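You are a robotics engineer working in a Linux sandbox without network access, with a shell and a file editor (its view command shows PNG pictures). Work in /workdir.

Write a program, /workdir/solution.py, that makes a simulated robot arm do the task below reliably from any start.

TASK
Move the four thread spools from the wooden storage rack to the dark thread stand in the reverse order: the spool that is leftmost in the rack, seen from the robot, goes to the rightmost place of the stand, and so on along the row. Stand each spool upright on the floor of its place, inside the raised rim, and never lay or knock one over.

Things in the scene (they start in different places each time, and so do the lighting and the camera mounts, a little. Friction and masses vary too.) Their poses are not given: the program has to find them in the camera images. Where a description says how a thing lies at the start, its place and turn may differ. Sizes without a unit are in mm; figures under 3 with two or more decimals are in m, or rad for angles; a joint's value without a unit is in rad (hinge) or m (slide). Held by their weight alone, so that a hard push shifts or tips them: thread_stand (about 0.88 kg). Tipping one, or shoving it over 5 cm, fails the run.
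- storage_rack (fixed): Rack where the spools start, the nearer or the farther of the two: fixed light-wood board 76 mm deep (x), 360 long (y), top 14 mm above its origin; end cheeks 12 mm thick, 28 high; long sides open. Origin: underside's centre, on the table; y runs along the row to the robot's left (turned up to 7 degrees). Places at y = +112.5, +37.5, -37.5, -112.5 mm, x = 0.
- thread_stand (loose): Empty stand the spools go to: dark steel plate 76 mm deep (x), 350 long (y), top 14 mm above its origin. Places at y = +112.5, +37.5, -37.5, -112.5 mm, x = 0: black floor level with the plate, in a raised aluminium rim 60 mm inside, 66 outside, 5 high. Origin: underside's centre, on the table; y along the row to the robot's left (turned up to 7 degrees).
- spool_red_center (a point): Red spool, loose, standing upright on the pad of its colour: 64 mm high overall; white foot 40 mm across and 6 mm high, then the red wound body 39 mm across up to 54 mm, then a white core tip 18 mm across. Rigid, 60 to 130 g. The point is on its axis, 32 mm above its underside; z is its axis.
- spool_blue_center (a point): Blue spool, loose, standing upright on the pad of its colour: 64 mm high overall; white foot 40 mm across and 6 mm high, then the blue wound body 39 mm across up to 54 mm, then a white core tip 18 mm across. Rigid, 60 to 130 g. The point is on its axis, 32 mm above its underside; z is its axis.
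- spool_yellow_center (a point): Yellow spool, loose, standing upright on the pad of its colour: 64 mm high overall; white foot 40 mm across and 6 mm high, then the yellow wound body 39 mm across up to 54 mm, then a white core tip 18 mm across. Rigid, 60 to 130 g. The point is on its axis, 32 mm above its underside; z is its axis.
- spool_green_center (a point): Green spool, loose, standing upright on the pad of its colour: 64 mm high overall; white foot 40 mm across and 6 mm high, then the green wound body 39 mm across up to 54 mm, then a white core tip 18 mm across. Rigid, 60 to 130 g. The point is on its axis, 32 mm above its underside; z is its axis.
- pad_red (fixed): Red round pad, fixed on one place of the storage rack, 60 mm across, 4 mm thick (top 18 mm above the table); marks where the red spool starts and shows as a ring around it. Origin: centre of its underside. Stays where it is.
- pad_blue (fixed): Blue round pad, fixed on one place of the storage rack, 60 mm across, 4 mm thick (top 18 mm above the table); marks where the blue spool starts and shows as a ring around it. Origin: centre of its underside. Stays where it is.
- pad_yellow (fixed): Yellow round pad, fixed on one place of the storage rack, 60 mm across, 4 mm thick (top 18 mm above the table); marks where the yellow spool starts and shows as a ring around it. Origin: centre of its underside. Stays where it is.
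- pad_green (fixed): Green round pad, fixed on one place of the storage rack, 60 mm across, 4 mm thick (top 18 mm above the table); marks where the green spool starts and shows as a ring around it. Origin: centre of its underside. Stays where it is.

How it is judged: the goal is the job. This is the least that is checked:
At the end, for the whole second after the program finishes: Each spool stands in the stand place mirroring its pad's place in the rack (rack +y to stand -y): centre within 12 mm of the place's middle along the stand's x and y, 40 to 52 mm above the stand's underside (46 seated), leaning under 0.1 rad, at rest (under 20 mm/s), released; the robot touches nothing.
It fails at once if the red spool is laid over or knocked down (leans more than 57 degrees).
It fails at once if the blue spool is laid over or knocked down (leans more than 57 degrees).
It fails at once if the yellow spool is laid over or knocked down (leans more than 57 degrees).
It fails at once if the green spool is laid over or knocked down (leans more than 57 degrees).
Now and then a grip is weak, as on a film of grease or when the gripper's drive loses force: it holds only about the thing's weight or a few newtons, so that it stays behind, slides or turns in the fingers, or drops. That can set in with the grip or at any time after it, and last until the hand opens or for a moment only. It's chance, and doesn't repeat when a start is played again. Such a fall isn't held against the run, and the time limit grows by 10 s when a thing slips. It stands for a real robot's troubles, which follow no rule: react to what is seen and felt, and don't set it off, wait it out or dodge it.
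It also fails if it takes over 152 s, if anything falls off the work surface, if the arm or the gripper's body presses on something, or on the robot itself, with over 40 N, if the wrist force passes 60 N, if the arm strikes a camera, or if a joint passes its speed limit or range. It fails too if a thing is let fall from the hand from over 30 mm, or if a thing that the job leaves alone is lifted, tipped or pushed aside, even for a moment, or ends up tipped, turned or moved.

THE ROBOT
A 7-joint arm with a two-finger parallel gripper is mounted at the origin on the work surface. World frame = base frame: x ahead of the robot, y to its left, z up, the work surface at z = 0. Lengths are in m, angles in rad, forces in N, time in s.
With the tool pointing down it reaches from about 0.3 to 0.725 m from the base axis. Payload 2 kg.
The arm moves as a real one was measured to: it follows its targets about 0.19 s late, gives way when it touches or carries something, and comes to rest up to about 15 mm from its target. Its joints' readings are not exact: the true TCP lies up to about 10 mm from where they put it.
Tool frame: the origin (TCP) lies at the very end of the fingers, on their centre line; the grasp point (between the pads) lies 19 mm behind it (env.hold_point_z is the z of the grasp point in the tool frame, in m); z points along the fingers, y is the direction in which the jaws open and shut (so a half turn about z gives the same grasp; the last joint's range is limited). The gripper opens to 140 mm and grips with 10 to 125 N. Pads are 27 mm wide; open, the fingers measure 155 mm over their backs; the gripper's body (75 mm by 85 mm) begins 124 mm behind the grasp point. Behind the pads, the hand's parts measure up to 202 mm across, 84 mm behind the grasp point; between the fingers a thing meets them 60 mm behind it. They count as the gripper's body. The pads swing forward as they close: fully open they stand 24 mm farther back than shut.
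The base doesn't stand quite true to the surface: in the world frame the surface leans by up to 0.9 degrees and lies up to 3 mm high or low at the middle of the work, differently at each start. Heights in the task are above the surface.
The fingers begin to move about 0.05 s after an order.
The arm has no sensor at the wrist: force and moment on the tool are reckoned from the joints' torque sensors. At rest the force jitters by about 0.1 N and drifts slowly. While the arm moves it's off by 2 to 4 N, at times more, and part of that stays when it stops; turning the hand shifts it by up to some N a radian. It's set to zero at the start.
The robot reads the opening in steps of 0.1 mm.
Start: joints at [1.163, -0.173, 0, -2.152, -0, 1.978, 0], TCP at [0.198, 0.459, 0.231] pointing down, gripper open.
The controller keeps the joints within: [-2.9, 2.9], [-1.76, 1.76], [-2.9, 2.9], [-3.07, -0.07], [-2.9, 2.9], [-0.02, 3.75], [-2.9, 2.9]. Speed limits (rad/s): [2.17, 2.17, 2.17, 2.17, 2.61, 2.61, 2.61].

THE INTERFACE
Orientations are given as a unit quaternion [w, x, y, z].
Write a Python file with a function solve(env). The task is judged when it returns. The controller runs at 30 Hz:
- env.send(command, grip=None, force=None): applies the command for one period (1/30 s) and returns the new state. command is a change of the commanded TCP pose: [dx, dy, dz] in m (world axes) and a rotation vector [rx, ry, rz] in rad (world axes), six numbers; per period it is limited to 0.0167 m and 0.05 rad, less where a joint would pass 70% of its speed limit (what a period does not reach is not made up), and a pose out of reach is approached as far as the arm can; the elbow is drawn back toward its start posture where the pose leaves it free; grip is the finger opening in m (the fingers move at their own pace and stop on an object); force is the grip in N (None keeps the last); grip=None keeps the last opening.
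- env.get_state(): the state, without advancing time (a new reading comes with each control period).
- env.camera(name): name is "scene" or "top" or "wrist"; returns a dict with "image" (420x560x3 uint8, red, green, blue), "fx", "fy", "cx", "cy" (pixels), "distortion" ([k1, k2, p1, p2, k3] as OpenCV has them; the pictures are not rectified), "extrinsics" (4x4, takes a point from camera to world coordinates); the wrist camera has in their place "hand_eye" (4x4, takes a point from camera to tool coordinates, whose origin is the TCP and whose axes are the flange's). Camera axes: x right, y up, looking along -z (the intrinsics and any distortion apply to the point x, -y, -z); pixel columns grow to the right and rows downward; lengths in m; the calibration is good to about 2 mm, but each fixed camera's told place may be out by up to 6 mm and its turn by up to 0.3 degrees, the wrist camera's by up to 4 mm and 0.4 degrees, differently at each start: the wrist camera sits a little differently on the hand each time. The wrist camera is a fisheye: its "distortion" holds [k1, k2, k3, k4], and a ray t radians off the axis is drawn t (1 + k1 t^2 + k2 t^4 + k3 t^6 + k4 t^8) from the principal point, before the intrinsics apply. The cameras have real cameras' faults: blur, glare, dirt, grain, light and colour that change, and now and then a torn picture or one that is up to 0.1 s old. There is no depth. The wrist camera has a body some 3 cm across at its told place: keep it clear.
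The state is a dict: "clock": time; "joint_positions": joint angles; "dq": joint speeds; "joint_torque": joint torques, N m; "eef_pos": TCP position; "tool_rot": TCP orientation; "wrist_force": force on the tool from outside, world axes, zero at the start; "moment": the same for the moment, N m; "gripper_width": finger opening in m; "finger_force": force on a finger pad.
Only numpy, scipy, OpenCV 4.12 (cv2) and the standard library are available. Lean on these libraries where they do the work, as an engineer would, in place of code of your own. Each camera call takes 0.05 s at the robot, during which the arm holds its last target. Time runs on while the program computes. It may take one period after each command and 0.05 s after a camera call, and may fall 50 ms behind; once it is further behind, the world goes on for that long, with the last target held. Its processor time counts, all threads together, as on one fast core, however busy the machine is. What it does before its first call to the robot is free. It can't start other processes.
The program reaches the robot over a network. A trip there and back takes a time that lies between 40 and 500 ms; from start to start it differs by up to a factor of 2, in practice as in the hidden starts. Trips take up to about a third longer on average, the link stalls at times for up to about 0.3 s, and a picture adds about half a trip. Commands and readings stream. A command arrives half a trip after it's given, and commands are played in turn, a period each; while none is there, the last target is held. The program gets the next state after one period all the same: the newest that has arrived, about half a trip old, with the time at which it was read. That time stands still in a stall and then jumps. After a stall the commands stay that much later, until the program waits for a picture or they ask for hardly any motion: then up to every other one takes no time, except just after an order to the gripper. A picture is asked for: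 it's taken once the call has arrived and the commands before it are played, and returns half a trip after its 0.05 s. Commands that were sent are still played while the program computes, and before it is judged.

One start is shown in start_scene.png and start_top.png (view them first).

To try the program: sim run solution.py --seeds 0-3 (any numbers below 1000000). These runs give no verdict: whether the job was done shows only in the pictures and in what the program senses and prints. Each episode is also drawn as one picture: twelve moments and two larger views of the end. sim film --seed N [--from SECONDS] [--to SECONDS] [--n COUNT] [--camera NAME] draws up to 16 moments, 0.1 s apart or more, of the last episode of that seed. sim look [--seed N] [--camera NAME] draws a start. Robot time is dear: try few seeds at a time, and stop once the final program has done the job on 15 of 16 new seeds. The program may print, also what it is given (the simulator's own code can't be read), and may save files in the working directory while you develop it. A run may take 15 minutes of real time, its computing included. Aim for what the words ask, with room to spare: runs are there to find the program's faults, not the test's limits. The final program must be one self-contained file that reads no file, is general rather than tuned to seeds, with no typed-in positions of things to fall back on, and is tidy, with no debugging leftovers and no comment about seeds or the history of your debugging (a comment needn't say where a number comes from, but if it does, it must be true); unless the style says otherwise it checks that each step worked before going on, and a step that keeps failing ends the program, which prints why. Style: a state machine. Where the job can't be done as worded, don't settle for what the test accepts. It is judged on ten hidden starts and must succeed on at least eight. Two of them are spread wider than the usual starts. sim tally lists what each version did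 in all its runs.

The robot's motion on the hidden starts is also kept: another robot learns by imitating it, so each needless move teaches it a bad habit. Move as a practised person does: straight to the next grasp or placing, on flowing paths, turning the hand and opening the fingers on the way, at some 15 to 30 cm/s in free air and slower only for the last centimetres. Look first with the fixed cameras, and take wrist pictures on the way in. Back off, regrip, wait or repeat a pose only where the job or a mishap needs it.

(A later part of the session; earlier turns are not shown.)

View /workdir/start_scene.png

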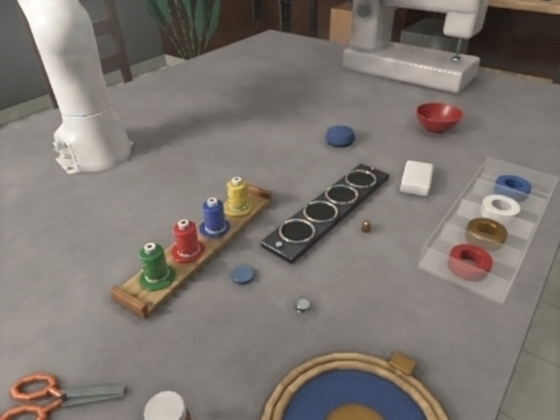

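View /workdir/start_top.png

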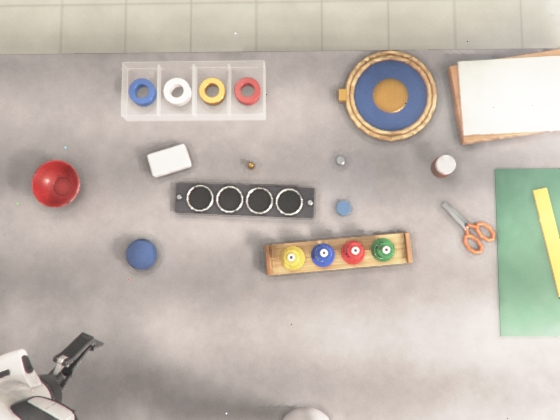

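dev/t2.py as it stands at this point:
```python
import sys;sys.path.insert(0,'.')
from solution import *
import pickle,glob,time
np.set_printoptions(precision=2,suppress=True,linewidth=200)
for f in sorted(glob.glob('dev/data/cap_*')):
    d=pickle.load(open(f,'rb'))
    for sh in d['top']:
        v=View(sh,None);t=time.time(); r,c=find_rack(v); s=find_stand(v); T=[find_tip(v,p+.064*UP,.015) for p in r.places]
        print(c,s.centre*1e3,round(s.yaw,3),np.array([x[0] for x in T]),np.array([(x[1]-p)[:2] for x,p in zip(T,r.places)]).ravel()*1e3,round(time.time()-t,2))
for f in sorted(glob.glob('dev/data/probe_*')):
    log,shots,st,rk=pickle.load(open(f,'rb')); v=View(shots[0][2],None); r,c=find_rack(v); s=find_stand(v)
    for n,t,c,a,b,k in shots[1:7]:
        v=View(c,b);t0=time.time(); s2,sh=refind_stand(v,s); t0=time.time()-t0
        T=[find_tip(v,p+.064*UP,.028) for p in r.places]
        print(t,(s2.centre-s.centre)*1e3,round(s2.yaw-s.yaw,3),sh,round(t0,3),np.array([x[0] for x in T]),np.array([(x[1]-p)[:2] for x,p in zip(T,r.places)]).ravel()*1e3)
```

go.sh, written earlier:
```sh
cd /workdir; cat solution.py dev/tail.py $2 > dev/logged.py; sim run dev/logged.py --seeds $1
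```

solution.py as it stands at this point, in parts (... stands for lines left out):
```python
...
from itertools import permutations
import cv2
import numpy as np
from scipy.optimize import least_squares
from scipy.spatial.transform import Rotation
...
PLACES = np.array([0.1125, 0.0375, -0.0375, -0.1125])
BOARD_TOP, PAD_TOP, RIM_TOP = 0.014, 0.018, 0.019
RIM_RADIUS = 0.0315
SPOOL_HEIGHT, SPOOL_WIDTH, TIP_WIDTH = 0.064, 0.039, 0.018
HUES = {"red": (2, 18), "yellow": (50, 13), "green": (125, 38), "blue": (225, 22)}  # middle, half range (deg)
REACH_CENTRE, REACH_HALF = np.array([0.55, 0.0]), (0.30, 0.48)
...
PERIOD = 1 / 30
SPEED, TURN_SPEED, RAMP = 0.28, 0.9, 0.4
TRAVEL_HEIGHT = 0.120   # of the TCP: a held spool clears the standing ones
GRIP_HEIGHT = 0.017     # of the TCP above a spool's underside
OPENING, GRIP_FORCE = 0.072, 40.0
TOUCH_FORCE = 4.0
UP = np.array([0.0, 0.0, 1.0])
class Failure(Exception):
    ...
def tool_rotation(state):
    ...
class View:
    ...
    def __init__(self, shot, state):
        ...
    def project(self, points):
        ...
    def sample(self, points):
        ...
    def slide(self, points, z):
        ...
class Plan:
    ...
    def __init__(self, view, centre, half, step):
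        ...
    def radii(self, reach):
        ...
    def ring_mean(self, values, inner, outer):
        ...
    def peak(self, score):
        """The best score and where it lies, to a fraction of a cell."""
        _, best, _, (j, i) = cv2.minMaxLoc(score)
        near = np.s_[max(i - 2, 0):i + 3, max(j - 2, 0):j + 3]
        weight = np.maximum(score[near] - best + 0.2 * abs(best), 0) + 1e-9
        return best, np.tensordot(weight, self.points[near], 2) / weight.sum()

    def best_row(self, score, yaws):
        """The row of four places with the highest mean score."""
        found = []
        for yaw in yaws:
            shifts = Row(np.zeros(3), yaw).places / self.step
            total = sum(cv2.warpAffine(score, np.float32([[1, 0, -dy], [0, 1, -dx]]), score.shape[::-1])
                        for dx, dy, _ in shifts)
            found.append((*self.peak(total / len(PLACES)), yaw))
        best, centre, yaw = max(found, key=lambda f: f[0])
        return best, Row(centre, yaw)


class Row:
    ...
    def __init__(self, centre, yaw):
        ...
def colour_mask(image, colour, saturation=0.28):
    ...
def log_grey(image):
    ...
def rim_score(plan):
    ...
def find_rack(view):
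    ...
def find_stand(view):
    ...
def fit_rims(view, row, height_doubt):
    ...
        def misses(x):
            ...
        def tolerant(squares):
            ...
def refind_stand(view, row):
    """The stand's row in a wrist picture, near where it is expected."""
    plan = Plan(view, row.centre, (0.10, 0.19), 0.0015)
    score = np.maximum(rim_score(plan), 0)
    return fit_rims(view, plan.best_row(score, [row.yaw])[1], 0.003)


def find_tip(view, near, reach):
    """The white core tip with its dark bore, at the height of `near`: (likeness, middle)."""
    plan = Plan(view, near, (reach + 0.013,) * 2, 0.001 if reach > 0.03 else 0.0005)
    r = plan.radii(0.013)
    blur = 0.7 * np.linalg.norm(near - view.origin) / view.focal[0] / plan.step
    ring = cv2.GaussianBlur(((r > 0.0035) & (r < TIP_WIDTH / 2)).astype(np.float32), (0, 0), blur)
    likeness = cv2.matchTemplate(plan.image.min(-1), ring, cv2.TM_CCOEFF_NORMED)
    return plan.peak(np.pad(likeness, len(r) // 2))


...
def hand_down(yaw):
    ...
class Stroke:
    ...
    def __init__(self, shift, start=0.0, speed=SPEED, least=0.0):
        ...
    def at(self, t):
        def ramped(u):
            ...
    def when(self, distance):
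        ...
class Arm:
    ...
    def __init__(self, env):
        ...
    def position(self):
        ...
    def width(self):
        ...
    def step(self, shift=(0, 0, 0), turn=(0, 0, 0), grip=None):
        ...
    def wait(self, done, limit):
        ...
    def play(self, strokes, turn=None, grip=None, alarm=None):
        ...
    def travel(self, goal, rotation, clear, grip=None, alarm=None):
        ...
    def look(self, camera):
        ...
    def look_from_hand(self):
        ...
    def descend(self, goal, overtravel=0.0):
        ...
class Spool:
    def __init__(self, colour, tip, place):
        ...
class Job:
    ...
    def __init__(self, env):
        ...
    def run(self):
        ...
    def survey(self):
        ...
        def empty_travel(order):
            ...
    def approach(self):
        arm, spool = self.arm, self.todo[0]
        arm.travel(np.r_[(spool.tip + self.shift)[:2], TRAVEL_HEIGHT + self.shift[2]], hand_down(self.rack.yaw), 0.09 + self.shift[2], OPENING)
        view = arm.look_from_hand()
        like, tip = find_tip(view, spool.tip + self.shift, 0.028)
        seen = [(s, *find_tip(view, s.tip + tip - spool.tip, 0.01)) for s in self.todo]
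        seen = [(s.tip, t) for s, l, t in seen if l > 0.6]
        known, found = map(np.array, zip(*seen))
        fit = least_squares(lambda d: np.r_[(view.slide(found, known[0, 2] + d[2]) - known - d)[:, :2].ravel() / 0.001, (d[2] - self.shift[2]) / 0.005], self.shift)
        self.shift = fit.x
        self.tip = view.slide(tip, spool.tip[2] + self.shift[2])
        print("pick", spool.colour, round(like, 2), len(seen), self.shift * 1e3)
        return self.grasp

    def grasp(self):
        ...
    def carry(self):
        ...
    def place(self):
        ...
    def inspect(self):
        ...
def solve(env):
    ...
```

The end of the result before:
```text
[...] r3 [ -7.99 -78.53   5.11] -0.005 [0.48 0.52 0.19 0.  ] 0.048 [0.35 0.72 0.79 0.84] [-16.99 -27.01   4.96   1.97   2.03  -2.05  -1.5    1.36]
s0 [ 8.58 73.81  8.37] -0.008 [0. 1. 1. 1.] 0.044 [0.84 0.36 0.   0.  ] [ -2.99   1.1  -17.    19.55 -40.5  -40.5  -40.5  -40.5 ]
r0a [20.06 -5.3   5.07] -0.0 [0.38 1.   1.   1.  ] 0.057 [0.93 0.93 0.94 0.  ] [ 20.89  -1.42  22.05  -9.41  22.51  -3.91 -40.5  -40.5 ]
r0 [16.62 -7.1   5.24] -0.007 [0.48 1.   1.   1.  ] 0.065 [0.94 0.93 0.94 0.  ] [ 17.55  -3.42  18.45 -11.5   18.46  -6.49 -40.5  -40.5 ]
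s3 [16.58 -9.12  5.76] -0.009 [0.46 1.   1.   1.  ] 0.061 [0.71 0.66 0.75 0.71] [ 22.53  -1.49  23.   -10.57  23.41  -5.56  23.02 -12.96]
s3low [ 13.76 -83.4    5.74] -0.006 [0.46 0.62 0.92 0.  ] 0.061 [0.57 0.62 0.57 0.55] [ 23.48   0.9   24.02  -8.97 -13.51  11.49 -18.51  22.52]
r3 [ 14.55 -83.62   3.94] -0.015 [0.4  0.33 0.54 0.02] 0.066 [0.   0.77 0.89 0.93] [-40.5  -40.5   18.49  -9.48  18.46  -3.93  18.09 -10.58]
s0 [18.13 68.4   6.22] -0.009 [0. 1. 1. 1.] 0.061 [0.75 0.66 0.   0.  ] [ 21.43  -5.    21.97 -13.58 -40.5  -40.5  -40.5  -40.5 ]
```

```bash
cd /workdir; python3 - <<'E'
s=open('solution.py').read()
s=s.replace('''def best_row(self, score, yaws):
        """The row of four places with the highest mean score."""
        found = []''','''def best_row(self, score, yaws, reach=np.inf):
        """The row of four places with the highest mean score, centred within reach of the middle."""
        allowed = np.linalg.norm(self.points - self.points.mean((0, 1)), axis=-1) < reach
        found = []''')
s=s.replace("self.peak(total / len(PLACES))","self.peak(total * allowed / len(PLACES))")
s=s.replace("plan.best_row(score, [row.yaw])[1]","plan.best_row(score, [row.yaw], 0.035)[1]")
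s=s.replace("(0.10, 0.19), 0.0015","(0.075, 0.19), 0.0015")
s=s.replace('''    likeness = cv2.matchTemplate(plan.image.min(-1), ring, cv2.TM_CCOEFF_NORMED)
    return plan.peak(np.pad(likeness, len(r) // 2))''','''    cut = round(0.007 / plan.step)
    whole, bore = (np.pad(cv2.matchTemplate(plan.image.min(-1), t, cv2.TM_CCOEFF_NORMED), len(t) // 2)
                   for t in (ring, ring[cut:-cut, cut:-cut]))
    return plan.peak(bore * (whole > 0.45))''')
s=s.replace("0.028)\n        seen","0.03)\n        seen")
s=s.replace("        self.shift = fit.x\n","        if len(self.todo)==4: self.stand = Row(self.stand.centre + fit.x, self.stand.yaw)\n        self.shift = fit.x\n")
open('solution.py','w').write(s)
E
python3 dev/t2.py | tail -16; bash dev/go.sh 1-3
```

```text
('red', 'blue', 'green', 'yellow') [664.3   51.57  19.31] -0.04 [0.98 0.98 0.98 0.99] [-1.84  0.47 -1.97  3.11  1.34  0.18  2.58 -1.55] 0.32
('red', 'blue', 'green', 'yellow') [664.3   51.57  19.31] -0.04 [0.97 0.97 0.98 0.98] [-1.85  0.47 -1.99  3.17  1.17  0.15  2.65 -1.53] 0.33
('red', 'green', 'blue', 'yellow') [496.48 -18.7   18.94] 0.078 [0.97 0.98 0.97 0.98] [ 1.63 -3.83  2.55 -2.65  1.35  3.05  1.43 -2.38] 0.34
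('red', 'green', 'blue', 'yellow') [496.48 -18.71  18.94] 0.078 [0.98 0.97 0.97 0.98] [ 1.62 -3.87  2.53 -2.69  1.16  3.01  1.39 -2.45] 0.33
r0a [2.81 0.18 5.92] -0.011 [0.27 0.71 1.   1.  ] 0.053 [0.99 0.99 0.99 0.  ] [  3.54   3.58   6.93   2.51   4.61  -0.97 -40.5  -40.5 ]
r0 [-1.12 -0.32  7.66] -0.013 [0.21 0.88 1.   1.  ] 0.057 [0.98 0.98 0.98 0.  ] [  0.32   3.77   3.15   2.56   0.29  -1.04 -40.5  -40.5 ]
s3 [ 0.81 -1.53  7.32] -0.007 [0.48 1.   1.   1.  ] 0.042 [0.35 0.98 0.98 0.98] [ 10.53 -19.57   2.39   4.18  -0.18   0.15  -3.48   3.57]
s3low [ 0.3  -1.77  6.18] -0.003 [0.   0.46 0.69 0.94] 0.052 [0.   0.97 0.97 0.95] [-40.5  -40.5    1.49   4.14  -1.16  -0.22  -4.34   2.74]
r3 [ 0.82 -4.01  5.07] -0.006 [0.   0.48 0.52 0.19] 0.04 [0.   0.97 0.98 0.99] [-40.5  -40.5    5.01   2.85   2.15  -1.18  -1.58   2.  ]
s0 [-0.43 -0.65  8.35] -0.008 [1. 1. 1. 0.] 0.056 [0.98 0.   0.   0.  ] [ -3.41   1.61 -40.5  -40.5  -40.5  -40.5  -40.5  -40.5 ]
r0a [20.06 -5.3   5.07] -0.0 [0.38 1.   1.   1.  ] 0.055 [0.95 0.96 0.97 0.  ] [ 21.1   -0.61  22.44  -9.31  22.87  -3.95 -40.5  -40.5 ]
r0 [16.62 -7.1   5.24] -0.007 [0.48 1.   1.   1.  ] 0.047 [0.94 0.95 0.96 0.  ] [ 17.89  -2.83  18.69 -11.51  18.71  -6.52 -40.5  -40.5 ]
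s3 [16.58 -9.12  5.76] -0.009 [0.46 1.   1.   1.  ] 0.049 [0.93 0.93 0.95 0.94] [ 23.37  -1.08  23.99  -9.99  24.1   -5.32  24.01 -12.62]
s3low [15.81 -8.5   5.84] -0.007 [0.   0.46 0.62 0.92] 0.047 [0.9  0.91 0.01 0.47] [ 24.03   1.12  24.99  -8.35 -16.5   10.22 -18.93  21.62]
r3 [17.31 -8.73  4.01] -0.016 [0.   0.4  0.33 0.54] 0.06 [0.   0.94 0.96 0.94] [-40.5  -40.5   18.9   -8.49  18.81  -3.19  18.51 -10.01]
s0 [15.92 -6.55  6.31] -0.009 [1. 1. 1. 0.] 0.066 [0.93 0.93 0.   0.  ] [ 22.57  -5.02  23.06 -14.02 -40.5  -40.5  -40.5  -40.5 ]
seed 1: ran (46.89 s, 0.17 s of it while the program computed)
  peaks (forces smoothed over 0.04 s; joint_speed as a share of its limit): {'wrist_N': 7.02, 'joint_speed': 0.48}
  printed:
    /workdir/dev/data/run_21128614595.pkl
    ('red', 'yellow', 'green', 'blue') [0.9777219295501709, 0.9620018601417542, 0.9775164723396301, 0.967038631439209] [0.63 0.09 0.02] [0.43 0.18 0.02]
    pick red 0.95 3 [15.34 -3.37  5.63]
     grasp [0.98 1.6  3.97] 0.037083000000000005 39.39029747620225 [ -1.18  -1.52 -43.03]
     place 3 [0.44 0.81 0.46 0.73] [ 1.03 -5.29 -0.34] 0.8 [ -5.34   2.86 -43.17]
     down True [ 1.5  -0.78 -0.54] 11.3333
    pick green 0.97 3 [15.9  -9.76  7.53]
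     grasp [-0.54  0.49  4.81] 0.036942 39.47955150157213 [ -1.23   2.83 -42.21]
     place 1 [0.52 0.67 1.   0.83] [0.4  0.04 0.69] 0.94 [ -1.41   2.91 -42.21]
     down True [-0.5   0.32  1.47] 21.6167
    pick yellow 0.97 2 [15.53 -7.75  7.69]
     grasp [-0.52  0.59  4.4 ] 0.037083000000000005 39.45865776389837 [ -1.19   2.91 -42.62]
     place 2 [0.65 0.27 0.67 1.  ] [-0.29  0.39 -0.57] 0.83 [ -2.28   2.88 -42.62]
     down True [-0.3   0.34  1.98] 31.7333
    pick blue 0.97 1 [15.58 -8.33  7.69]
     grasp [-0.36  1.61  4.17] 0.037083000000000005 39.464230947196484 [ -1.73   2.53 -42.86]
     place 0 [0.73 1.   0.75 0.  ] [ 0.69 -1.71  0.5 ] 0.87 [ -4.27   2.9  -42.88]
     down True [-0.53 -0.99  2.25] 42.7917
    final 0.98 [ 4.5  -3.03] [0.67 0.77 0.75 1.  ]
    final 0.97 [2.66 0.9 ] [0.67 0.77 0.75 1.  ]
    final 0.97 [2.53 1.77] [0.67 0.77 0.75 1.  ]
    final 0.97 [ 4.59 -1.84] [0.67 0.77 0.75 1.  ]
seed 2: ran (46.45 s, 0.13 s of it while the program computed)
  peaks (forces smoothed over 0.04 s; joint_speed as a share of its limit): {'wrist_N': 7.3, 'joint_speed': 0.54}
  printed:
    /workdir/dev/data/run_21128534084.pkl
    ('blue', 'red', 'green', 'yellow') [0.9618934988975525, 0.9807307720184326, 0.9758425354957581, 0.989840567111969] [0.56 0.02 0.02] [0.7  0.14 0.02]
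    pick red 0.99 4 [-0.07  4.12  3.06]
     grasp [1.54 2.3  3.43] 0.037224 39.548743553459644 [ -2.76  -1.75 -43.53]
     place 2 [0.58 0.4  0.67 1.  ] [ 1.95 -4.85  7.5 ] 0.97 [ -5.03  -0.72 -43.53]
     down False [-0.76  0.04 -5.89] 10.5667
    pick green 0.99 3 [-0.89 -0.2   2.77]
     grasp [-0.81  0.37  4.71] 0.037224 39.47697199881077 [ -0.1   -0.36 -42.29]
     place 1 [0.31 0.73 1.   1.  ] [-0.37 -0.93 -0.96] 0.98 [  0.75  -0.7  -42.28]
     down False [-0.55 -1.53 -3.57] 21.0083
    pick blue 0.99 1 [-5.8  -1.3   2.77]
     grasp [-1.03 -0.52  3.65] 0.037365 39.85775850713253 [  0.31  -0.08 -43.36]
     place 3 [0.08 0.35 0.23 0.65] [-0.22  0.74 -1.22] 0.97 [  4.08  -0.76 -43.42]
     down False [-0.58  1.02 -5.96] 30.9083
    pick yellow 0.98 1 [-1.08 -0.74  2.77]
     grasp [-1.    0.26  4.56] 0.037224 39.60007131099701 [ -0.28  -0.23 -42.44]
     place 0 [0.69 1.   0.98 0.  ] [-0.04 -1.    1.3 ] 0.97 [ -0.01  -0.63 -42.44]
     down False [-0.81 -2.51 -1.6 ] 42.325
    final 0.97 [ 2.08 -5.37] [0.71 0.79 0.98 1.  ]
    final 0.99 [ 1.48 -4.49] [0.71 0.79 0.98 1.  ]
    final 0.99 [ 1.14 -0.17] [0.71 0.79 0.98 1.  ]
    final 0.99 [0.16 1.03] [0.71 0.79 0.98 1.  ]
seed 3: ran (46.7 s, 0.14 s of it while the program computed)
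  peaks (forces smoothed over 0.04 s; joint_speed as a share of its limit): {'wrist_N': 6.78, 'joint_speed': 0.49}
  printed:
    /workdir/dev/data/run_21128390551.pkl
    ('blue', 'green', 'red', 'yellow') [0.9747591018676758, 0.979231595993042, 0.9887107610702515, 0.9795600771903992] [ 0.65 -0.08  0.02] [ 0.42 -0.09  0.02]
    pick blue 0.95 3 [4.88 4.06 5.31]
     grasp [-0.45  0.95  4.15] 0.037224 39.74282073788345 [ -0.49  -0.07 -42.86]
     place 3 [0.38 0.73 0.38 0.79] [ 0.13 -4.22 -5.51] 0.96 [ -3.69  -0.37 -42.9 ]
     down True [-0.59  0.35 -1.54] 11.2833
    pick yellow 0.97 3 [ 4.26 -1.17  5.69]
     grasp [-0.34 -0.61  4.87] 0.037224 39.539776453748345 [  0.55  -0.57 -42.12]
     place 0 [0.62 1.   1.   0.21] [-0.28 -0.29  0.78] 0.95 [  0.87  -0.3  -42.13]
     down True [ 1.01  1.19 -0.18] 22.2417
    pick green 0.98 2 [ 4.34 -0.55  7.1 ]
     grasp [-0.38  0.03  4.45] 0.037224 40.09151944890618 [  0.1   -0.43 -42.55]
     place 2 [0.52 0.33 0.71 1.  ] [ 0.37 -0.22  0.1 ] 0.97 [ -0.01  -0.23 -42.55]
     down True [ 0.58 -1.31  0.43] 32.55
    pick red 0.97 1 [ 4.17 -1.07  7.1 ]
     grasp [-0.25  0.15  4.78] 0.037083000000000005 39.523542411625385 [ -0.    -0.45 -42.22]
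     place 1 [0.17 0.6  1.   0.85] [0.03 0.56 0.28] 0.95 [  0.11  -0.24 -42.22]
     down True [0.99 0.48 0.3 ] 43.0333
    final 0.97 [ 4.34 -1.51] [0.71 0.81 1.   1.  ]
    final 0.98 [ 4.04 -1.  ] [0.71 0.81 1.   1.  ]
    final 0.99 [ 3.41 -2.87] [0.71 0.81 1.   1.  ]
    final 0.97 [ 2.2 -1.6] [0.71 0.81 1.   1.  ]
seed 1 drawn, picture: /workdir/pics/film_13_1.png
seed 2 drawn, picture: /workdir/pics/film_13_2.png
seed 3 drawn, picture: /workdir/pics/film_13_3.png
3 run
```

View /workdir/pics/film_13_2.png

```bash
cd /workdir; cat > dev/tr.py <<'E'
import sys;sys.path.insert(0,'.')
from solution import *
import pickle
np.set_printoptions(precision=1,suppress=True,linewidth=200)
log,shots=pickle.load(open('dev/data/run_%s.pkl'%sys.argv[1],'rb'))
c=np.array(shots[0][2]['eef_pos']);k={s[4]:s[0] for s in shots}
for i,(d,g,s) in enumerate(log):
    c=c+d[:3]
    if float(sys.argv[2])<s['clock']<float(sys.argv[3]) and (i%int(sys.argv[4])==0 or g is not None or i in k): print(round(s['clock'],2),c*1e3,s['eef_pos']*1e3,s['wrist_force'],round(s['gripper_width']*1e3,1),round(s['finger_force']),g if g is not None else '',k.get(i,''))
E
cat > dev/sh.py <<'E'
import sys,pickle,cv2,numpy as np
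ims=[]
for a in sys.argv[1:]:
    r,idx=a.split(':'); log,shots=pickle.load(open('/workdir/dev/data/run_%s.pkl'%r,'rb'))
    for i in (map(int,idx.split(',')) if idx else range(len(shots))):
        im=shots[i][1]['image'][...,::-1].copy(); cv2.putText(im,'%d t=%.1f'%(i,shots[i][3]['clock']),(5,20),0,.6,(0,0,255),2); ims.append(im)
while len(ims)%3: ims.append(ims[0]*0)
cv2.imwrite('/workdir/pics/m.png',np.vstack([np.hstack(ims[i:i+3]) for i in range(0,len(ims),3)]))
E
python3 dev/tr.py 21128534084 2.5 14 3;python3 dev/tr.py 21128614595 7.5 13 3; python3 dev/sh.py 21128534084:1,2,6,7,8,9 21128614595:2,4,9
```

View /workdir/pics/m.png

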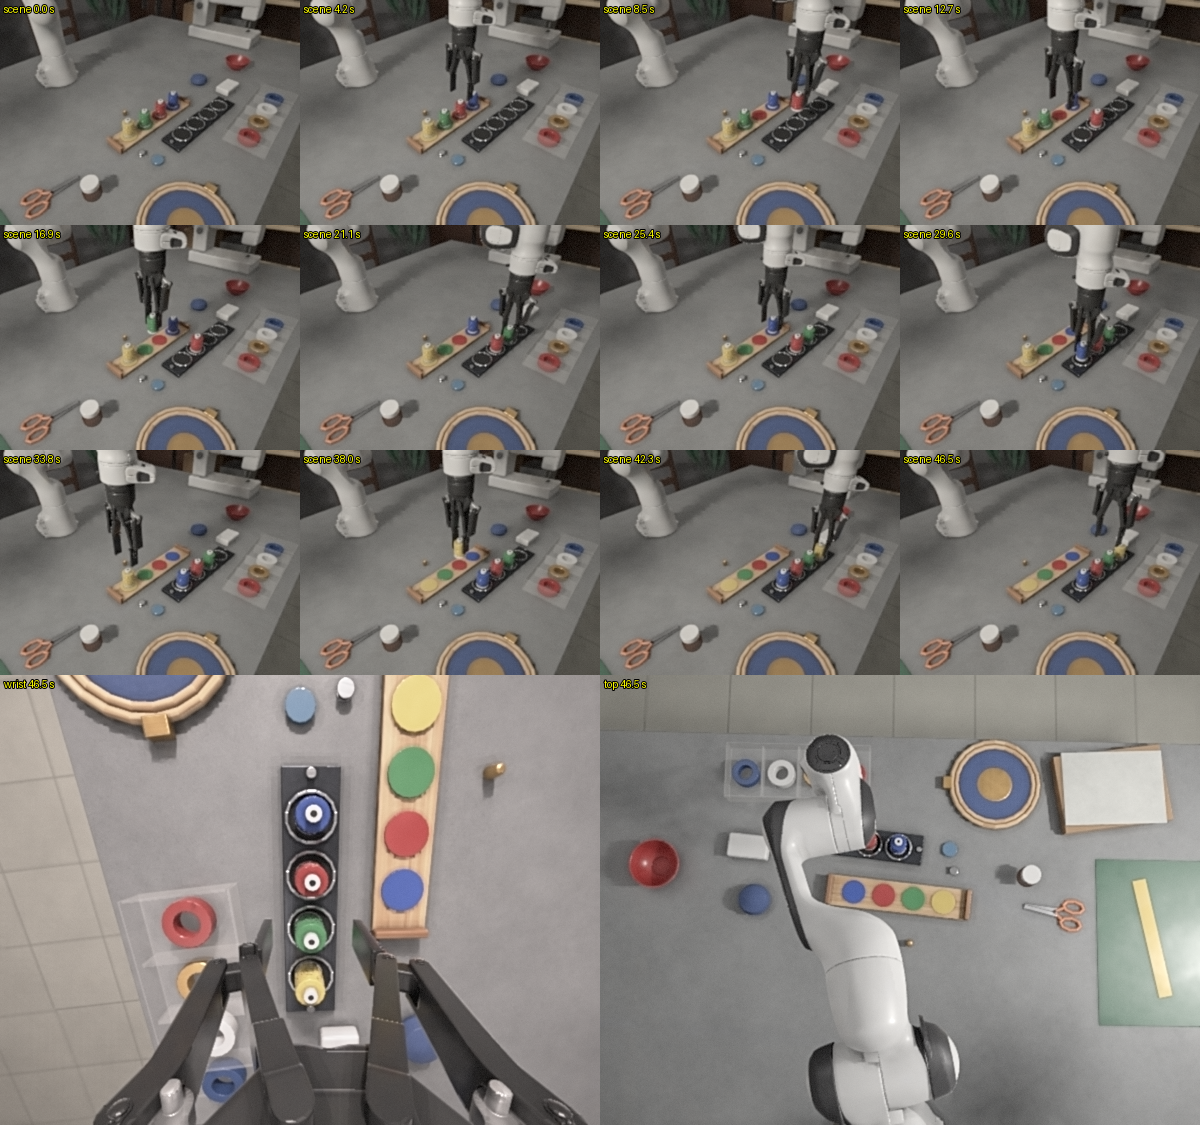

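```text
2.51 [557.6  68.9 121.9] [467.6 149.2 147.4] [ 0.1 -0.3 -1.6] 72.1 0  
2.62 [563.1  62.8 120.2] [486.8 127.3 142. ] [-0.  -0.5 -0.3] 72.1 0  
2.68 [563.9  62.  120. ] [498.8 114.1 138.8] [-0.2 -0.7  0.8] 72.1 0  
2.78 [563.9  62.  120. ] [516.5  94.4 133.7] [ 1.3 -0.2  0.4] 72.1 0  
2.89 [563.9  62.  120. ] [533.9  74.7 128.2] [ 0.4 -0.6 -1.1] 72.1 0  
3.0 [563.9  62.  120. ] [546.7  59.8 123.1] [ 1.2 -1.8 -1.1] 72.1 0  
3.48 [564.  62. 120.] [557.8  59.3 118.1] [ 1.3 -1.3  0. ] 72.1 0  wrist
3.55 [564.5  62.9 119.2] [558.   59.1 118.1] [ 1.3 -1.5  0.1] 72.1 0  
3.65 [566.3  66.  114.2] [558.1  58.7 118.1] [ 1.4 -1.5  0.2] 72.1 0  
3.73 [567.   67.3 103.2] [558.1  58.5 118.1] [ 1.4 -1.5  0.3] 72.1 0  
3.81 [567.   67.3  88. ] [558.1  58.5 118.1] [ 1.3 -1.5  0.3] 72.1 0  
3.96 [567.   67.3  72.3] [557.8  60.  117.7] [ 1.2 -1.6  0.8] 72.1 0  
4.04 [567.   67.3  60. ] [557.8  61.5 115.9] [ 1.5 -1.8  1.3] 72.1 0  
4.15 [567.   67.3  52.6] [559.5  63.3 109.6] [ 1.1 -1.6  1.8] 72.1 0  
4.26 [567.   67.3  49. ] [561.9  64.3  97.4] [ 1.4 -0.8  2.1] 72.1 0  
4.36 [567.2  67.5  45.9] [562.8  64.3  82. ] [ 2.1 -0.4  1.2] 72.1 0  
4.44 [567.3  67.7  42.9] [562.7  63.8  68.9] [2.3 0.5 1.2] 72.1 0  
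4.53 [567.5  68.   40.9] [562.5  63.2  58.1] [1.3 0.7 0.6] 72.1 0  
4.65 [567.7  68.3  40.1] [562.8  62.6  48.7] [1.6 0.2 1.1] 72.1 0  
4.73 [567.8  68.7  40.1] [563.4  62.7  45.9] [1.8 0.2 1.5] 72.1 0  
4.73 [567.8  69.1  40.1] [563.4  62.7  45.9] [1.8 0.2 1.5] 72.1 0  
4.95 [567.9  69.5  40.1] [564.6  63.9  43. ] [ 1.9 -0.   1.4] 72.1 0  
4.98 [567.9  69.5  40.1] [564.7  64.1  42.7] [ 2.  -0.1  1.3] 72.1 0 0.0 
5.04 [567.9  69.5  40.1] [564.7  64.5  42.2] [1.9 0.2 1.2] 72.1 0  
5.15 [567.9  69.5  40.1] [564.8  64.9  41.7] [ 2.  -0.1  1.2] 72.1 0  
5.24 [567.9  69.5  40.1] [564.8  65.5  41.5] [ 1.7 -0.1  1.4] 72.1 0  
5.32 [567.9  69.5  40.1] [564.8  66.1  41.4] [ 1.8 -0.   1.2] 72.1 0  
5.46 [567.9  69.5  40.1] [564.7  67.3  41.1] [1.4 0.1 1.3] 51.7 0  
5.55 [567.9  69.5  40.1] [565.5  68.   41.8] [ 1.8 -0.2  2.2] 37.2 40  
5.66 [567.9  69.5  40.1] [565.4  68.3  41.3] [ 0.3 -0.5  3.4] 37.2 40  
5.74 [567.9  69.5  42.4] [565.4  68.3  41.3] [ 0.1 -0.3  5.9] 37.2 40  
5.85 [567.9  69.5  51.1] [565.4  68.3  41.4] [ 0.2 -0.6  5.9] 37.2 40  
5.94 [567.9  69.5  67. ] [565.4  68.3  41.4] [ 0.1 -0.6  6.1] 37.2 40  
6.05 [567.9  69.5  86.7] [565.4  68.3  41.4] [ 0.  -0.8  6. ] 37.2 40  
6.15 [568.3  69.6 105.1] [565.5  68.3  41.4] [ 0.3 -0.8  5.5] 37.2 40  
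6.26 [573.8  71.1 117.5] [565.6  68.3  41.6] [ 1.2 -0.6  2.1] 37.2 40  
6.34 [589.   75.3 122.5] [565.9  69.   42.3] [ 1.  -0.4 -0.3] 37.2 40  
6.41 [612.9  82.  123.1] [567.2  69.9  44.9] [ 1.  -0.1 -1.1] 37.2 40  
6.53 [639.8  89.4 123.1] [569.4  71.3  59. ] [ 0.2 -0.6 -1.7] 37.2 40  
6.63 [665.2  96.4 123.1] [571.3  72.3  77.9] [-0.7 -0.1 -0.9] 37.2 40  
6.75 [683.2 101.4 123.1] [574.8  73.6 101.2] [ 0.5 -0.3 -0.6] 37.2 40  
6.84 [691.2 103.6 123.1] [581.3  75.8 115.3] [ 0.1 -1.1 -0.1] 37.2 40  
6.96 [692.3 103.9 123.1] [596.3  80.4 126.8] [-1.5 -0.2  0.3] 37.2 40  
7.05 [692.3 103.9 123.1] [614.2  85.5 131.1] [-1.3 -0.8  0.5] 37.2 40  
7.16 [692.3 103.9 123.1] [639.3  92.2 131.5] [-0.1  0.   0.5] 37.2 40  
7.25 [692.3 103.9 123.1] [659.2  97.3 128.6] [-0.9  0.2  0.2] 37.2 40  
7.84 [692.4 103.9 123. ] [690.4 103.1 118.5] [-0.9  0.2 -1.5] 37.2 40  wrist
7.91 [693.5 104.1 122.2] [690.5 103.2 118.9] [-0.8  0.1 -1.6] 37.2 40  
8.0 [696.  104.4 117.1] [690.5 103.3 119.1] [-0.7 -0.  -1.6] 37.2 40  
8.06 [696.1 104.4 106.1] [690.4 103.4 119.1] [-0.8  0.1 -1.5] 37.2 40  
8.19 [696.1 104.4  91.1] [690.4 103.6 119. ] [-0.7  0.1 -1.6] 37.2 40  
8.31 [696.1 104.4  76.7] [690.7 104.  118.7] [-0.8  0.1 -1.3] 37.2 40  
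8.36 [696.1 104.4  66.6] [690.9 104.1 117.9] [-0.8  0.  -0.8] 37.2 40  
8.51 [696.1 104.4  61.4] [688.7 104.1 109.3] [ 0.1 -0.4 -0.3] 37.2 40  
8.6 [696.1 104.4  58.3] [688.8 104.   99.2] [ 0.  -0.8 -1. ] 37.2 40  
8.65 [696.8 104.4  54.9] [689.3 104.   92.8] [ 0.2 -1.3 -0.3] 37.2 40  
8.81 [697.4 104.4  51.7] [690.9 104.   71.7] [ 1.1 -1.9 -1.6] 37.2 40  
8.91 [697.9 104.4  49.6] [691.2 104.1  61.6] [ 1.4 -1.1 -1.9] 37.2 40  
9.0 [698.3 104.4  48.8] [691.6 104.3  56.2] [ 1.3 -0.6 -1.7] 37.2 40  
9.1 [698.7 104.3  48.7] [692.1 104.6  53.5] [ 1.  -0.3 -1. ] 37.2 40  
9.15 [699.  104.3  48.7] [692.4 104.7  52.7] [ 0.9 -0.9 -1.1] 37.2 40  
9.28 [699.3 104.2  48.7] [693.  105.   50.7] [ 0.9 -1.1 -1.2] 37.2 40  
9.4 [699.5 104.   48.3] [693.2 105.1  48.9] [ 0.6 -0.8 -1.1] 37.2 40  
9.5 [699.7 103.9  47.1] [693.3 105.   47.9] [ 0.6 -1.1 -0.9] 37.2 40  
9.58 [699.9 103.8  45.9] [693.3 105.   47.5] [ 0.4 -1.1 -0.8] 37.2 40  
9.62 [700.1 103.7  44.7] [693.3 104.9  47.5] [ 0.3 -1.1 -0.8] 37.2 40  
9.8 [700.3 103.6  43.5] [693.4 104.7  47.5] [ 0.3 -1.1 -0.6] 37.2 40  
9.89 [700.5 103.5  42.3] [693.5 104.6  47.2] [ 0.3 -1.1 -0.8] 37.2 40  
10.0 [700.7 103.4  41.1] [693.6 104.5  46.4] [ 0.2 -1.2 -0.8] 37.2 40  
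10.08 [700.8 103.4  39.9] [693.7 104.4  45.6] [ 0.3 -1.1 -0.9] 37.2 40  
10.14 [701.  103.3  38.7] [693.7 104.3  44.9] [ 0.4 -1.2 -1.2] 37.2 40  
10.31 [701.1 103.3  37.5] [693.9 104.1  42.7] [ 0.6 -1.3 -1.3] 37.2 40  
10.37 [701.3 103.3  36.3] [694.  104.1  41.9] [ 0.4 -1.4 -1.3] 37.2 40  
10.47 [701.4 103.3  35.1] [694.1 103.9  40.5] [ 0.3 -1.4 -1.5] 37.2 40  
10.6 [701.4 103.3  34.3] [694.3 104.   40. ] [-0.5 -1.6  0.5] 37.2 40 0.072 
10.68 [701.4 103.3  34.3] [694.4 104.   40. ] [-0.3 -1.3  0.7] 37.2 40  
10.78 [701.4 103.3  34.3] [694.4 104.   40. ] [-0.3 -1.3  0.9] 37.2 40  
10.91 [701.4 103.3  34.3] [694.4 104.1  39.9] [-0.5 -1.5  1.7] 37.2 40  
11.01 [701.4 103.3  34.4] [694.8 104.1  39.1] [ 0.4 -1.8 -0.1] 53.4 0 0.072 
11.1 [701.4 103.3  36.6] [695.1 103.9  37. ] [ 0.5 -1.5 -0.4] 71.6 0  
11.2 [701.4 103.3  45.4] [695.1 103.7  35.1] [ 0.5 -1.3 -0.4] 72.1 0  
11.3 [701.4 103.3  61.3] [695.1 103.6  34.1] [ 0.4 -1.2  0. ] 72.1 0  
11.4 [701.4 103.3  81. ] [695.1 103.7  34.1] [ 0.4 -1.3  0.2] 72.1 0  
11.49 [701.4 103.3 100.3] [695.2 103.7  34.1] [ 0.3 -1.4  0.2] 72.1 0  
11.6 [698.9 101.3 114.7] [695.8 103.8  34.6] [-0.2 -1.2 -0.7] 72.1 0  
11.69 [689.2  93.8 121.7] [699.1 104.3  38.4] [ 0.4 -1.8 -1.5] 72.1 0  
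11.81 [671.6  80.1 123.1] [703.2 105.   51.3] [ 1.7 -1.2 -0.7] 72.1 0  
11.89 [649.9  63.2 123.1] [704.8 105.4  66.4] [ 1.  -0.7 -0.7] 72.1 0  
11.99 [627.7  46.  123.1] [705.7 105.6  87.6] [ 1.4 -0.2  1.3] 72.1 0  
12.09 [605.6  28.8 123.1] [704.6 104.1 106.1] [ 1.1 -0.3  0.3] 72.1 0  
12.21 [583.8  11.9 123.1] [699.3  96.9 118.8] [2.5 0.5 0.4] 72.1 0  
12.3 [566.1  -1.8 123.1] [685.9  85.1 120.7] [2.  0.7 0.4] 72.1 0  
12.41 [556.4  -9.4 123.1] [666.2  66.8 119.3] [ 1.3 -0.3 -0.2] 72.1 0  
12.47 [553.8 -11.4 123.1] [654.5  55.7 118.3] [ 1.  -0.4 -0.3] 72.1 0  
12.54 [553.8 -11.4 123.1] [638.5  41.1 117.5] [ 1.1 -0.6 -0.8] 72.1 0  
12.71 [553.8 -11.4 123.1] [601.   10.9 117.9] [-0.3 -1.6  0.6] 72.1 0  
12.78 [553.8 -11.4 123.1] [585.5   0.3 118.7] [-0.5 -0.9 -0.4] 72.1 0  
13.38 [553.8 -11.5 123. ] [554.4  -9.6 119.8] [-0.  -1.1 -0. ] 72.1 0  wrist
13.54 [553.5 -13.6 121.2] [554.5  -9.5 119.7] [-0.1 -1.1  0.1] 72.1 0  
13.64 [553.2 -16.6 114.2] [554.5  -9.5 119.7] [ 0.  -1.1  0.1] 72.1 0  
13.68 [553.2 -16.9 101.5] [554.5  -9.5 119.7] [ 0.1 -1.1  0.1] 72.1 0  
13.83 [553.2 -16.9  85.7] [554.6  -9.5 119.6] [ 0.1 -1.1  0.2] 72.1 0  
13.9 [553.2 -16.9  70.4] [554.6  -9.7 119.1] [ 0.3 -0.8  0.4] 72.1 0  
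7.62 [448.9  65.3 125.6] [570.  143.3 119.1] [ 1.4  2.3 -1.5] 37.1 40  
7.7 [443.4  61.4 125.6] [550.3 128.9 119.2] [ 2.5  1.7 -0.6] 37.1 40  
7.81 [442.9  61.  125.6] [524.1 110.6 119.9] [2.3 1.7 0.2] 37.1 40  
7.92 [442.9  61.  125.6] [495.7  91.4 120.7] [ 0.9  0.5 -0.8] 37.1 40  
7.99 [442.9  61.  125.6] [480.5  81.4 121.2] [2.2 0.1 0.5] 37.1 40  
8.1 [442.9  61.  125.6] [460.1  69.3 122. ] [0.6 0.3 0.3] 37.1 40  
8.62 [442.9  61.  125.6] [440.9  63.7 122.8] [1.3 1.5 0.2] 37.1 39  wrist
8.7 [442.5  60.6 124.8] [440.9  63.8 122.8] [1.1 1.5 0.3] 37.1 39  
8.81 [441.9  59.7 119.8] [441.   63.9 122.8] [1.1 1.6 0.2] 37.1 39  
8.88 [441.9  59.7 108.8] [441.   63.8 122.8] [1.1 1.5 0.3] 37.1 39  
8.98 [441.9  59.7  93.6] [441.   63.8 122.8] [1.  1.6 0.2] 37.1 39  
9.11 [441.9  59.7  77.8] [441.   63.5 122.4] [1.1 1.3 0.6] 37.1 39  
9.2 [441.9  59.7  64.8] [440.8  63.  120.8] [1.3 1.4 1.2] 37.1 39  
9.31 [441.9  59.7  56.8] [440.2  62.4 115.7] [0.8 2.2 1.2] 37.1 39  
9.41 [441.9  59.6  52.8] [439.5  61.8 105.8] [0.6 1.9 0.6] 37.1 39  
9.5 [442.1  59.6  49.7] [438.6  61.2  92.9] [1.5 0.9 0.5] 37.1 39  
9.58 [442.4  59.6  46.3] [437.7  60.6  79.8] [0.9 2.2 0.1] 37.1 39  
9.7 [442.8  59.6  43.4] [436.4  59.9  64.1] [ 1.6  2.1 -0.2] 37.1 39  
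9.81 [443.3  59.8  41.8] [436.4  59.4  55. ] [0.1 1.7 0.1] 37.1 39  
9.9 [443.8  60.   41.4] [437.1  59.2  50.9] [-0.1  1.8 -0.2] 37.1 39  
9.97 [444.2  60.2  41.4] [437.9  59.1  48.9] [-0.2  1.4 -0.4] 37.1 39  
10.04 [444.5  60.4  41.4] [438.5  59.   47.5] [ 0.1  1.2 -0. ] 37.1 39  
10.19 [444.7  60.6  41.4] [439.5  58.8  44.5] [0.9 1.3 0.2] 37.1 39  
10.31 [444.9  60.9  40.6] [439.7  58.8  42.5] [ 0.8  1.1 -0.2] 37.1 39  
10.4 [445.   61.1  39.4] [439.8  58.9  41.7] [ 0.8  1.  -0. ] 37.1 39  
10.5 [445.1  61.4  38.2] [439.8  59.   41.4] [1.  1.2 0.1] 37.1 39  
10.59 [445.2  61.6  37. ] [439.9  59.2  41.4] [0.9 1.2 0.1] 37.1 39  
10.68 [445.3  61.8  35.8] [440.1  59.3  41.4] [0.9 1.1 0.1] 37.1 39  
10.76 [445.4  62.   34.6] [440.2  59.4  41.2] [1. 1. 0.] 37.1 39  
10.88 [445.5  62.1  33.4] [440.5  59.6  40.3] [1.4 1.2 0.2] 37.1 39  
10.98 [445.5  62.3  32.2] [441.   59.8  40.1] [1.  1.  1.9] 37.1 40  
11.06 [445.5  62.4  31. ] [441.3  59.9  40.1] [1.  1.1 2.6] 37.1 40  
11.16 [445.4  62.5  29.8] [441.7  60.   40.1] [0.8 0.9 3.2] 37.1 40  
11.3 [445.3  62.7  28.6] [442.2  60.2  40. ] [0.5 0.5 4.3] 37.1 40  
11.37 [445.3  62.7  28.2] [442.5  60.2  40. ] [0.6 0.6 4.9] 37.1 40 0.072 
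11.4 [445.3  62.7  28.2] [442.6  60.3  40. ] [0.5 0.6 5.3] 37.1 40  
11.5 [445.3  62.7  28.2] [443.1  60.4  40. ] [0.5 0.4 6.1] 37.1 40  
11.58 [445.3  62.7  28.2] [443.4  60.5  40. ] [0.5 0.4 6.7] 37.1 40  
11.7 [445.3  62.7  28.2] [443.8  60.7  39.9] [1.6 0.9 1.5] 38.1 20  
11.76 [445.3  62.7  28.2] [443.8  60.8  38.7] [1.7 1.  0.6] 51.2 0 0.072 
11.79 [445.3  62.7  28.5] [443.5  60.8  37.3] [1.3 0.8 0.3] 59.5 0  
11.89 [445.3  62.7  32.6] [442.5  60.8  33.1] [ 1.7  0.5 -0.2] 71.9 0  
12.01 [445.3  62.7  43.8] [441.8  60.7  29.6] [ 1.7  0.2 -0.2] 72.1 0  
12.07 [445.3  62.7  61.6] [441.6  60.7  28.8] [1.8 0.1 0. ] 72.1 0  
12.19 [445.3  62.7  81.5] [441.6  60.6  28.5] [1.8 0.1 0.3] 72.1 0  
12.3 [445.3  62.7 101. ] [441.6  60.6  28.5] [1.7 0.2 0.4] 72.1 0  
12.41 [446.7  62.6 116.1] [442.9  60.8  30. ] [ 1.3  0.1 -0.8] 72.1 0  
12.49 [455.4  62.1 123.9] [444.8  61.1  35.3] [ 1.   0.6 -0.8] 72.1 0  
12.61 [474.6  61.1 125.6] [447.   61.7  51.5] [0.9 1.7 0. ] 72.1 0  
12.69 [501.2  59.7 125.6] [448.7  62.1  67.9] [0.7 2.1 0.3] 72.1 0  
12.81 [529.1  58.2 125.6] [450.8  62.7  92.7] [0.1 1.9 0.2] 72.1 0  
12.9 [557.1  56.7 125.6] [453.3  63.  109.4] [1.  2.  0.4] 72.1 0  
12.97 [585.1  55.2 125.6] [458.1  63.  119.2] [0.2 1.6 1. ] 72.1 0
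```

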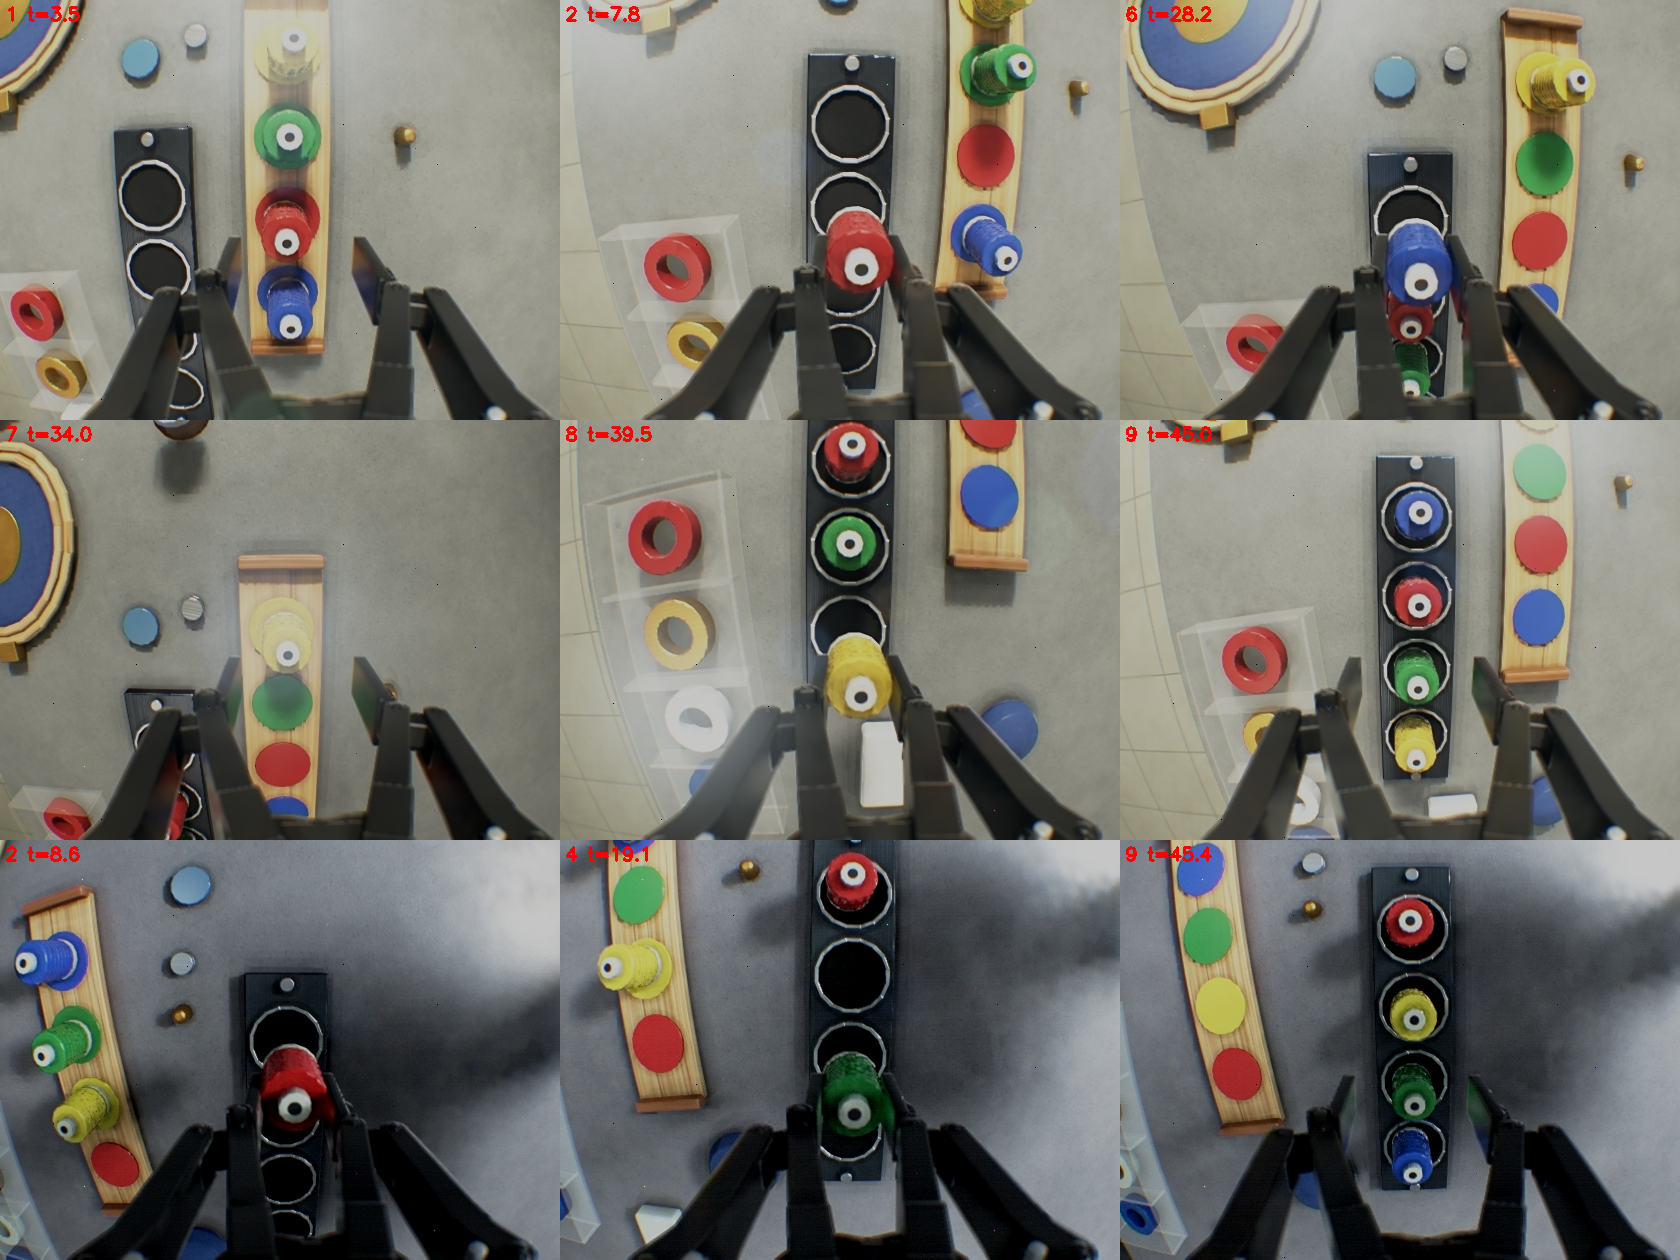

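```bash
cd /workdir; cat > dev/drop.py <<'E'

import random as _r
_send=_Env.send
def _dsend(s,c,grip=None,force=None):
    if not hasattr(s,'n'): s.n=0; s.grips=0; s.at=_r.Random().randint(18,40); s.which=_r.Random().randint(1,2); s.held=False
    if grip==0.0: s.grips+=1; s.held=True
    if s.grips==s.which and s.held and (s.n or c[2]>1e-4):
        s.n+=1
        if s.n==s.at: grip=0.046; print('INJECT',s.at,s.get_state()['clock'])
        if s.n==s.at+4: grip=0.0; s.held=False
    return _send(s,c,grip,force)
_Env.send=_dsend
E
bash dev/go.sh 4-7 dev/drop.py
```

```text
seed 4: ran (20.65 s, 0.1 s of it while the program computed)
  peaks (forces smoothed over 0.04 s; joint_speed as a share of its limit): {'wrist_N': 5.67, 'joint_speed': 0.47}
  printed:
    /workdir/dev/data/run_21374690545.pkl
    ('green', 'yellow', 'red', 'blue') [0.9806373715400696, 0.981489360332489, 0.974855899810791, 0.9704371690750122] [ 0.64 -0.08  0.02] [ 0.46 -0.02  0.02]
    pick green 0.99 3 [ 8.66 -3.76  4.69]
     grasp [-0.7   3.24  3.74] 0.037365 39.4944054633379 [ -2.86  -0.11 -43.29]
     place 3 [0.23 0.69 0.48 0.71] [-1.37 -3.55 -0.73] 0.98 [ -6.06   0.08 -43.35]
     down True [-1.74 -0.73  0.88] 10.5583
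    pick red 0.98 3 [ 8.39 -9.59  6.83]
     grasp [-0.31  0.08  4.93] 0.037224 39.57040082663298 [ -0.28  -0.23 -42.07]
    INJECT 34 16.4667
    Stopped: lost
seed 5: ran (10.6 s, 0.14 s of it while the program computed)
  peaks (forces smoothed over 0.04 s; joint_speed as a share of its limit): {'wrist_N': 5.93, 'joint_speed': 0.37}
  printed:
    /workdir/dev/data/run_21374743040.pkl
    ('yellow', 'green', 'red', 'blue') [0.9824302792549133, 0.9761400818824768, 0.9764930605888367, 0.9821951389312744] [0.6  0.03 0.02] [0.45 0.16 0.02]
    pick green 0.98 4 [ 6.22 -2.11  4.34]
     grasp [-0.    3.85  3.97] 0.037224 39.60295803844929 [ -3.71  -0.22 -43.04]
    INJECT 18 6.3917
    Stopped: lost
seed 6: ran (10.74 s, 0.08 s of it while the program computed)
  peaks (forces smoothed over 0.04 s; joint_speed as a share of its limit): {'wrist_N': 6.1, 'joint_speed': 0.33}
  printed:
    /workdir/dev/data/run_21374660220.pkl
    ('red', 'blue', 'green', 'yellow') [0.9769853353500366, 0.9774446487426758, 0.980556845664978, 0.9851891994476318] [0.54 0.   0.02] [0.66 0.05 0.02]
    pick red 0.96 3 [5.8  1.84 7.68]
     grasp [1.39 1.5  3.01] 0.037224 39.73445797339082 [ -1.97  -1.79 -43.95]
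    INJECT 22 6.2417
    Stopped: lost
seed 7: ran (11.98 s, 0.09 s of it while the program computed)
  peaks (forces smoothed over 0.04 s; joint_speed as a share of its limit): {'wrist_N': 5.4, 'joint_speed': 0.37}
  printed:
    /workdir/dev/data/run_21374641575.pkl
    ('red', 'green', 'blue', 'yellow') [0.9739903211593628, 0.9754841327667236, 0.9703930616378784, 0.9847076535224915] [0.68 0.02 0.02] [ 0.5  -0.02  0.02]
    pick red 0.95 3 [5.13 2.99 9.56]
     grasp [-1.37 -0.05  3.7 ] 0.037224 39.71893948822981 [  0.43   0.77 -43.31]
    INJECT 34 7.2833
    Stopped: lost
seed 4 drawn, picture: /workdir/pics/film_17_4.png
seed 5 drawn, picture: /workdir/pics/film_17_5.png
seed 6 drawn, picture: /workdir/pics/film_17_6.png
seed 7 drawn, picture: /workdir/pics/film_17_7.png
4 run
```

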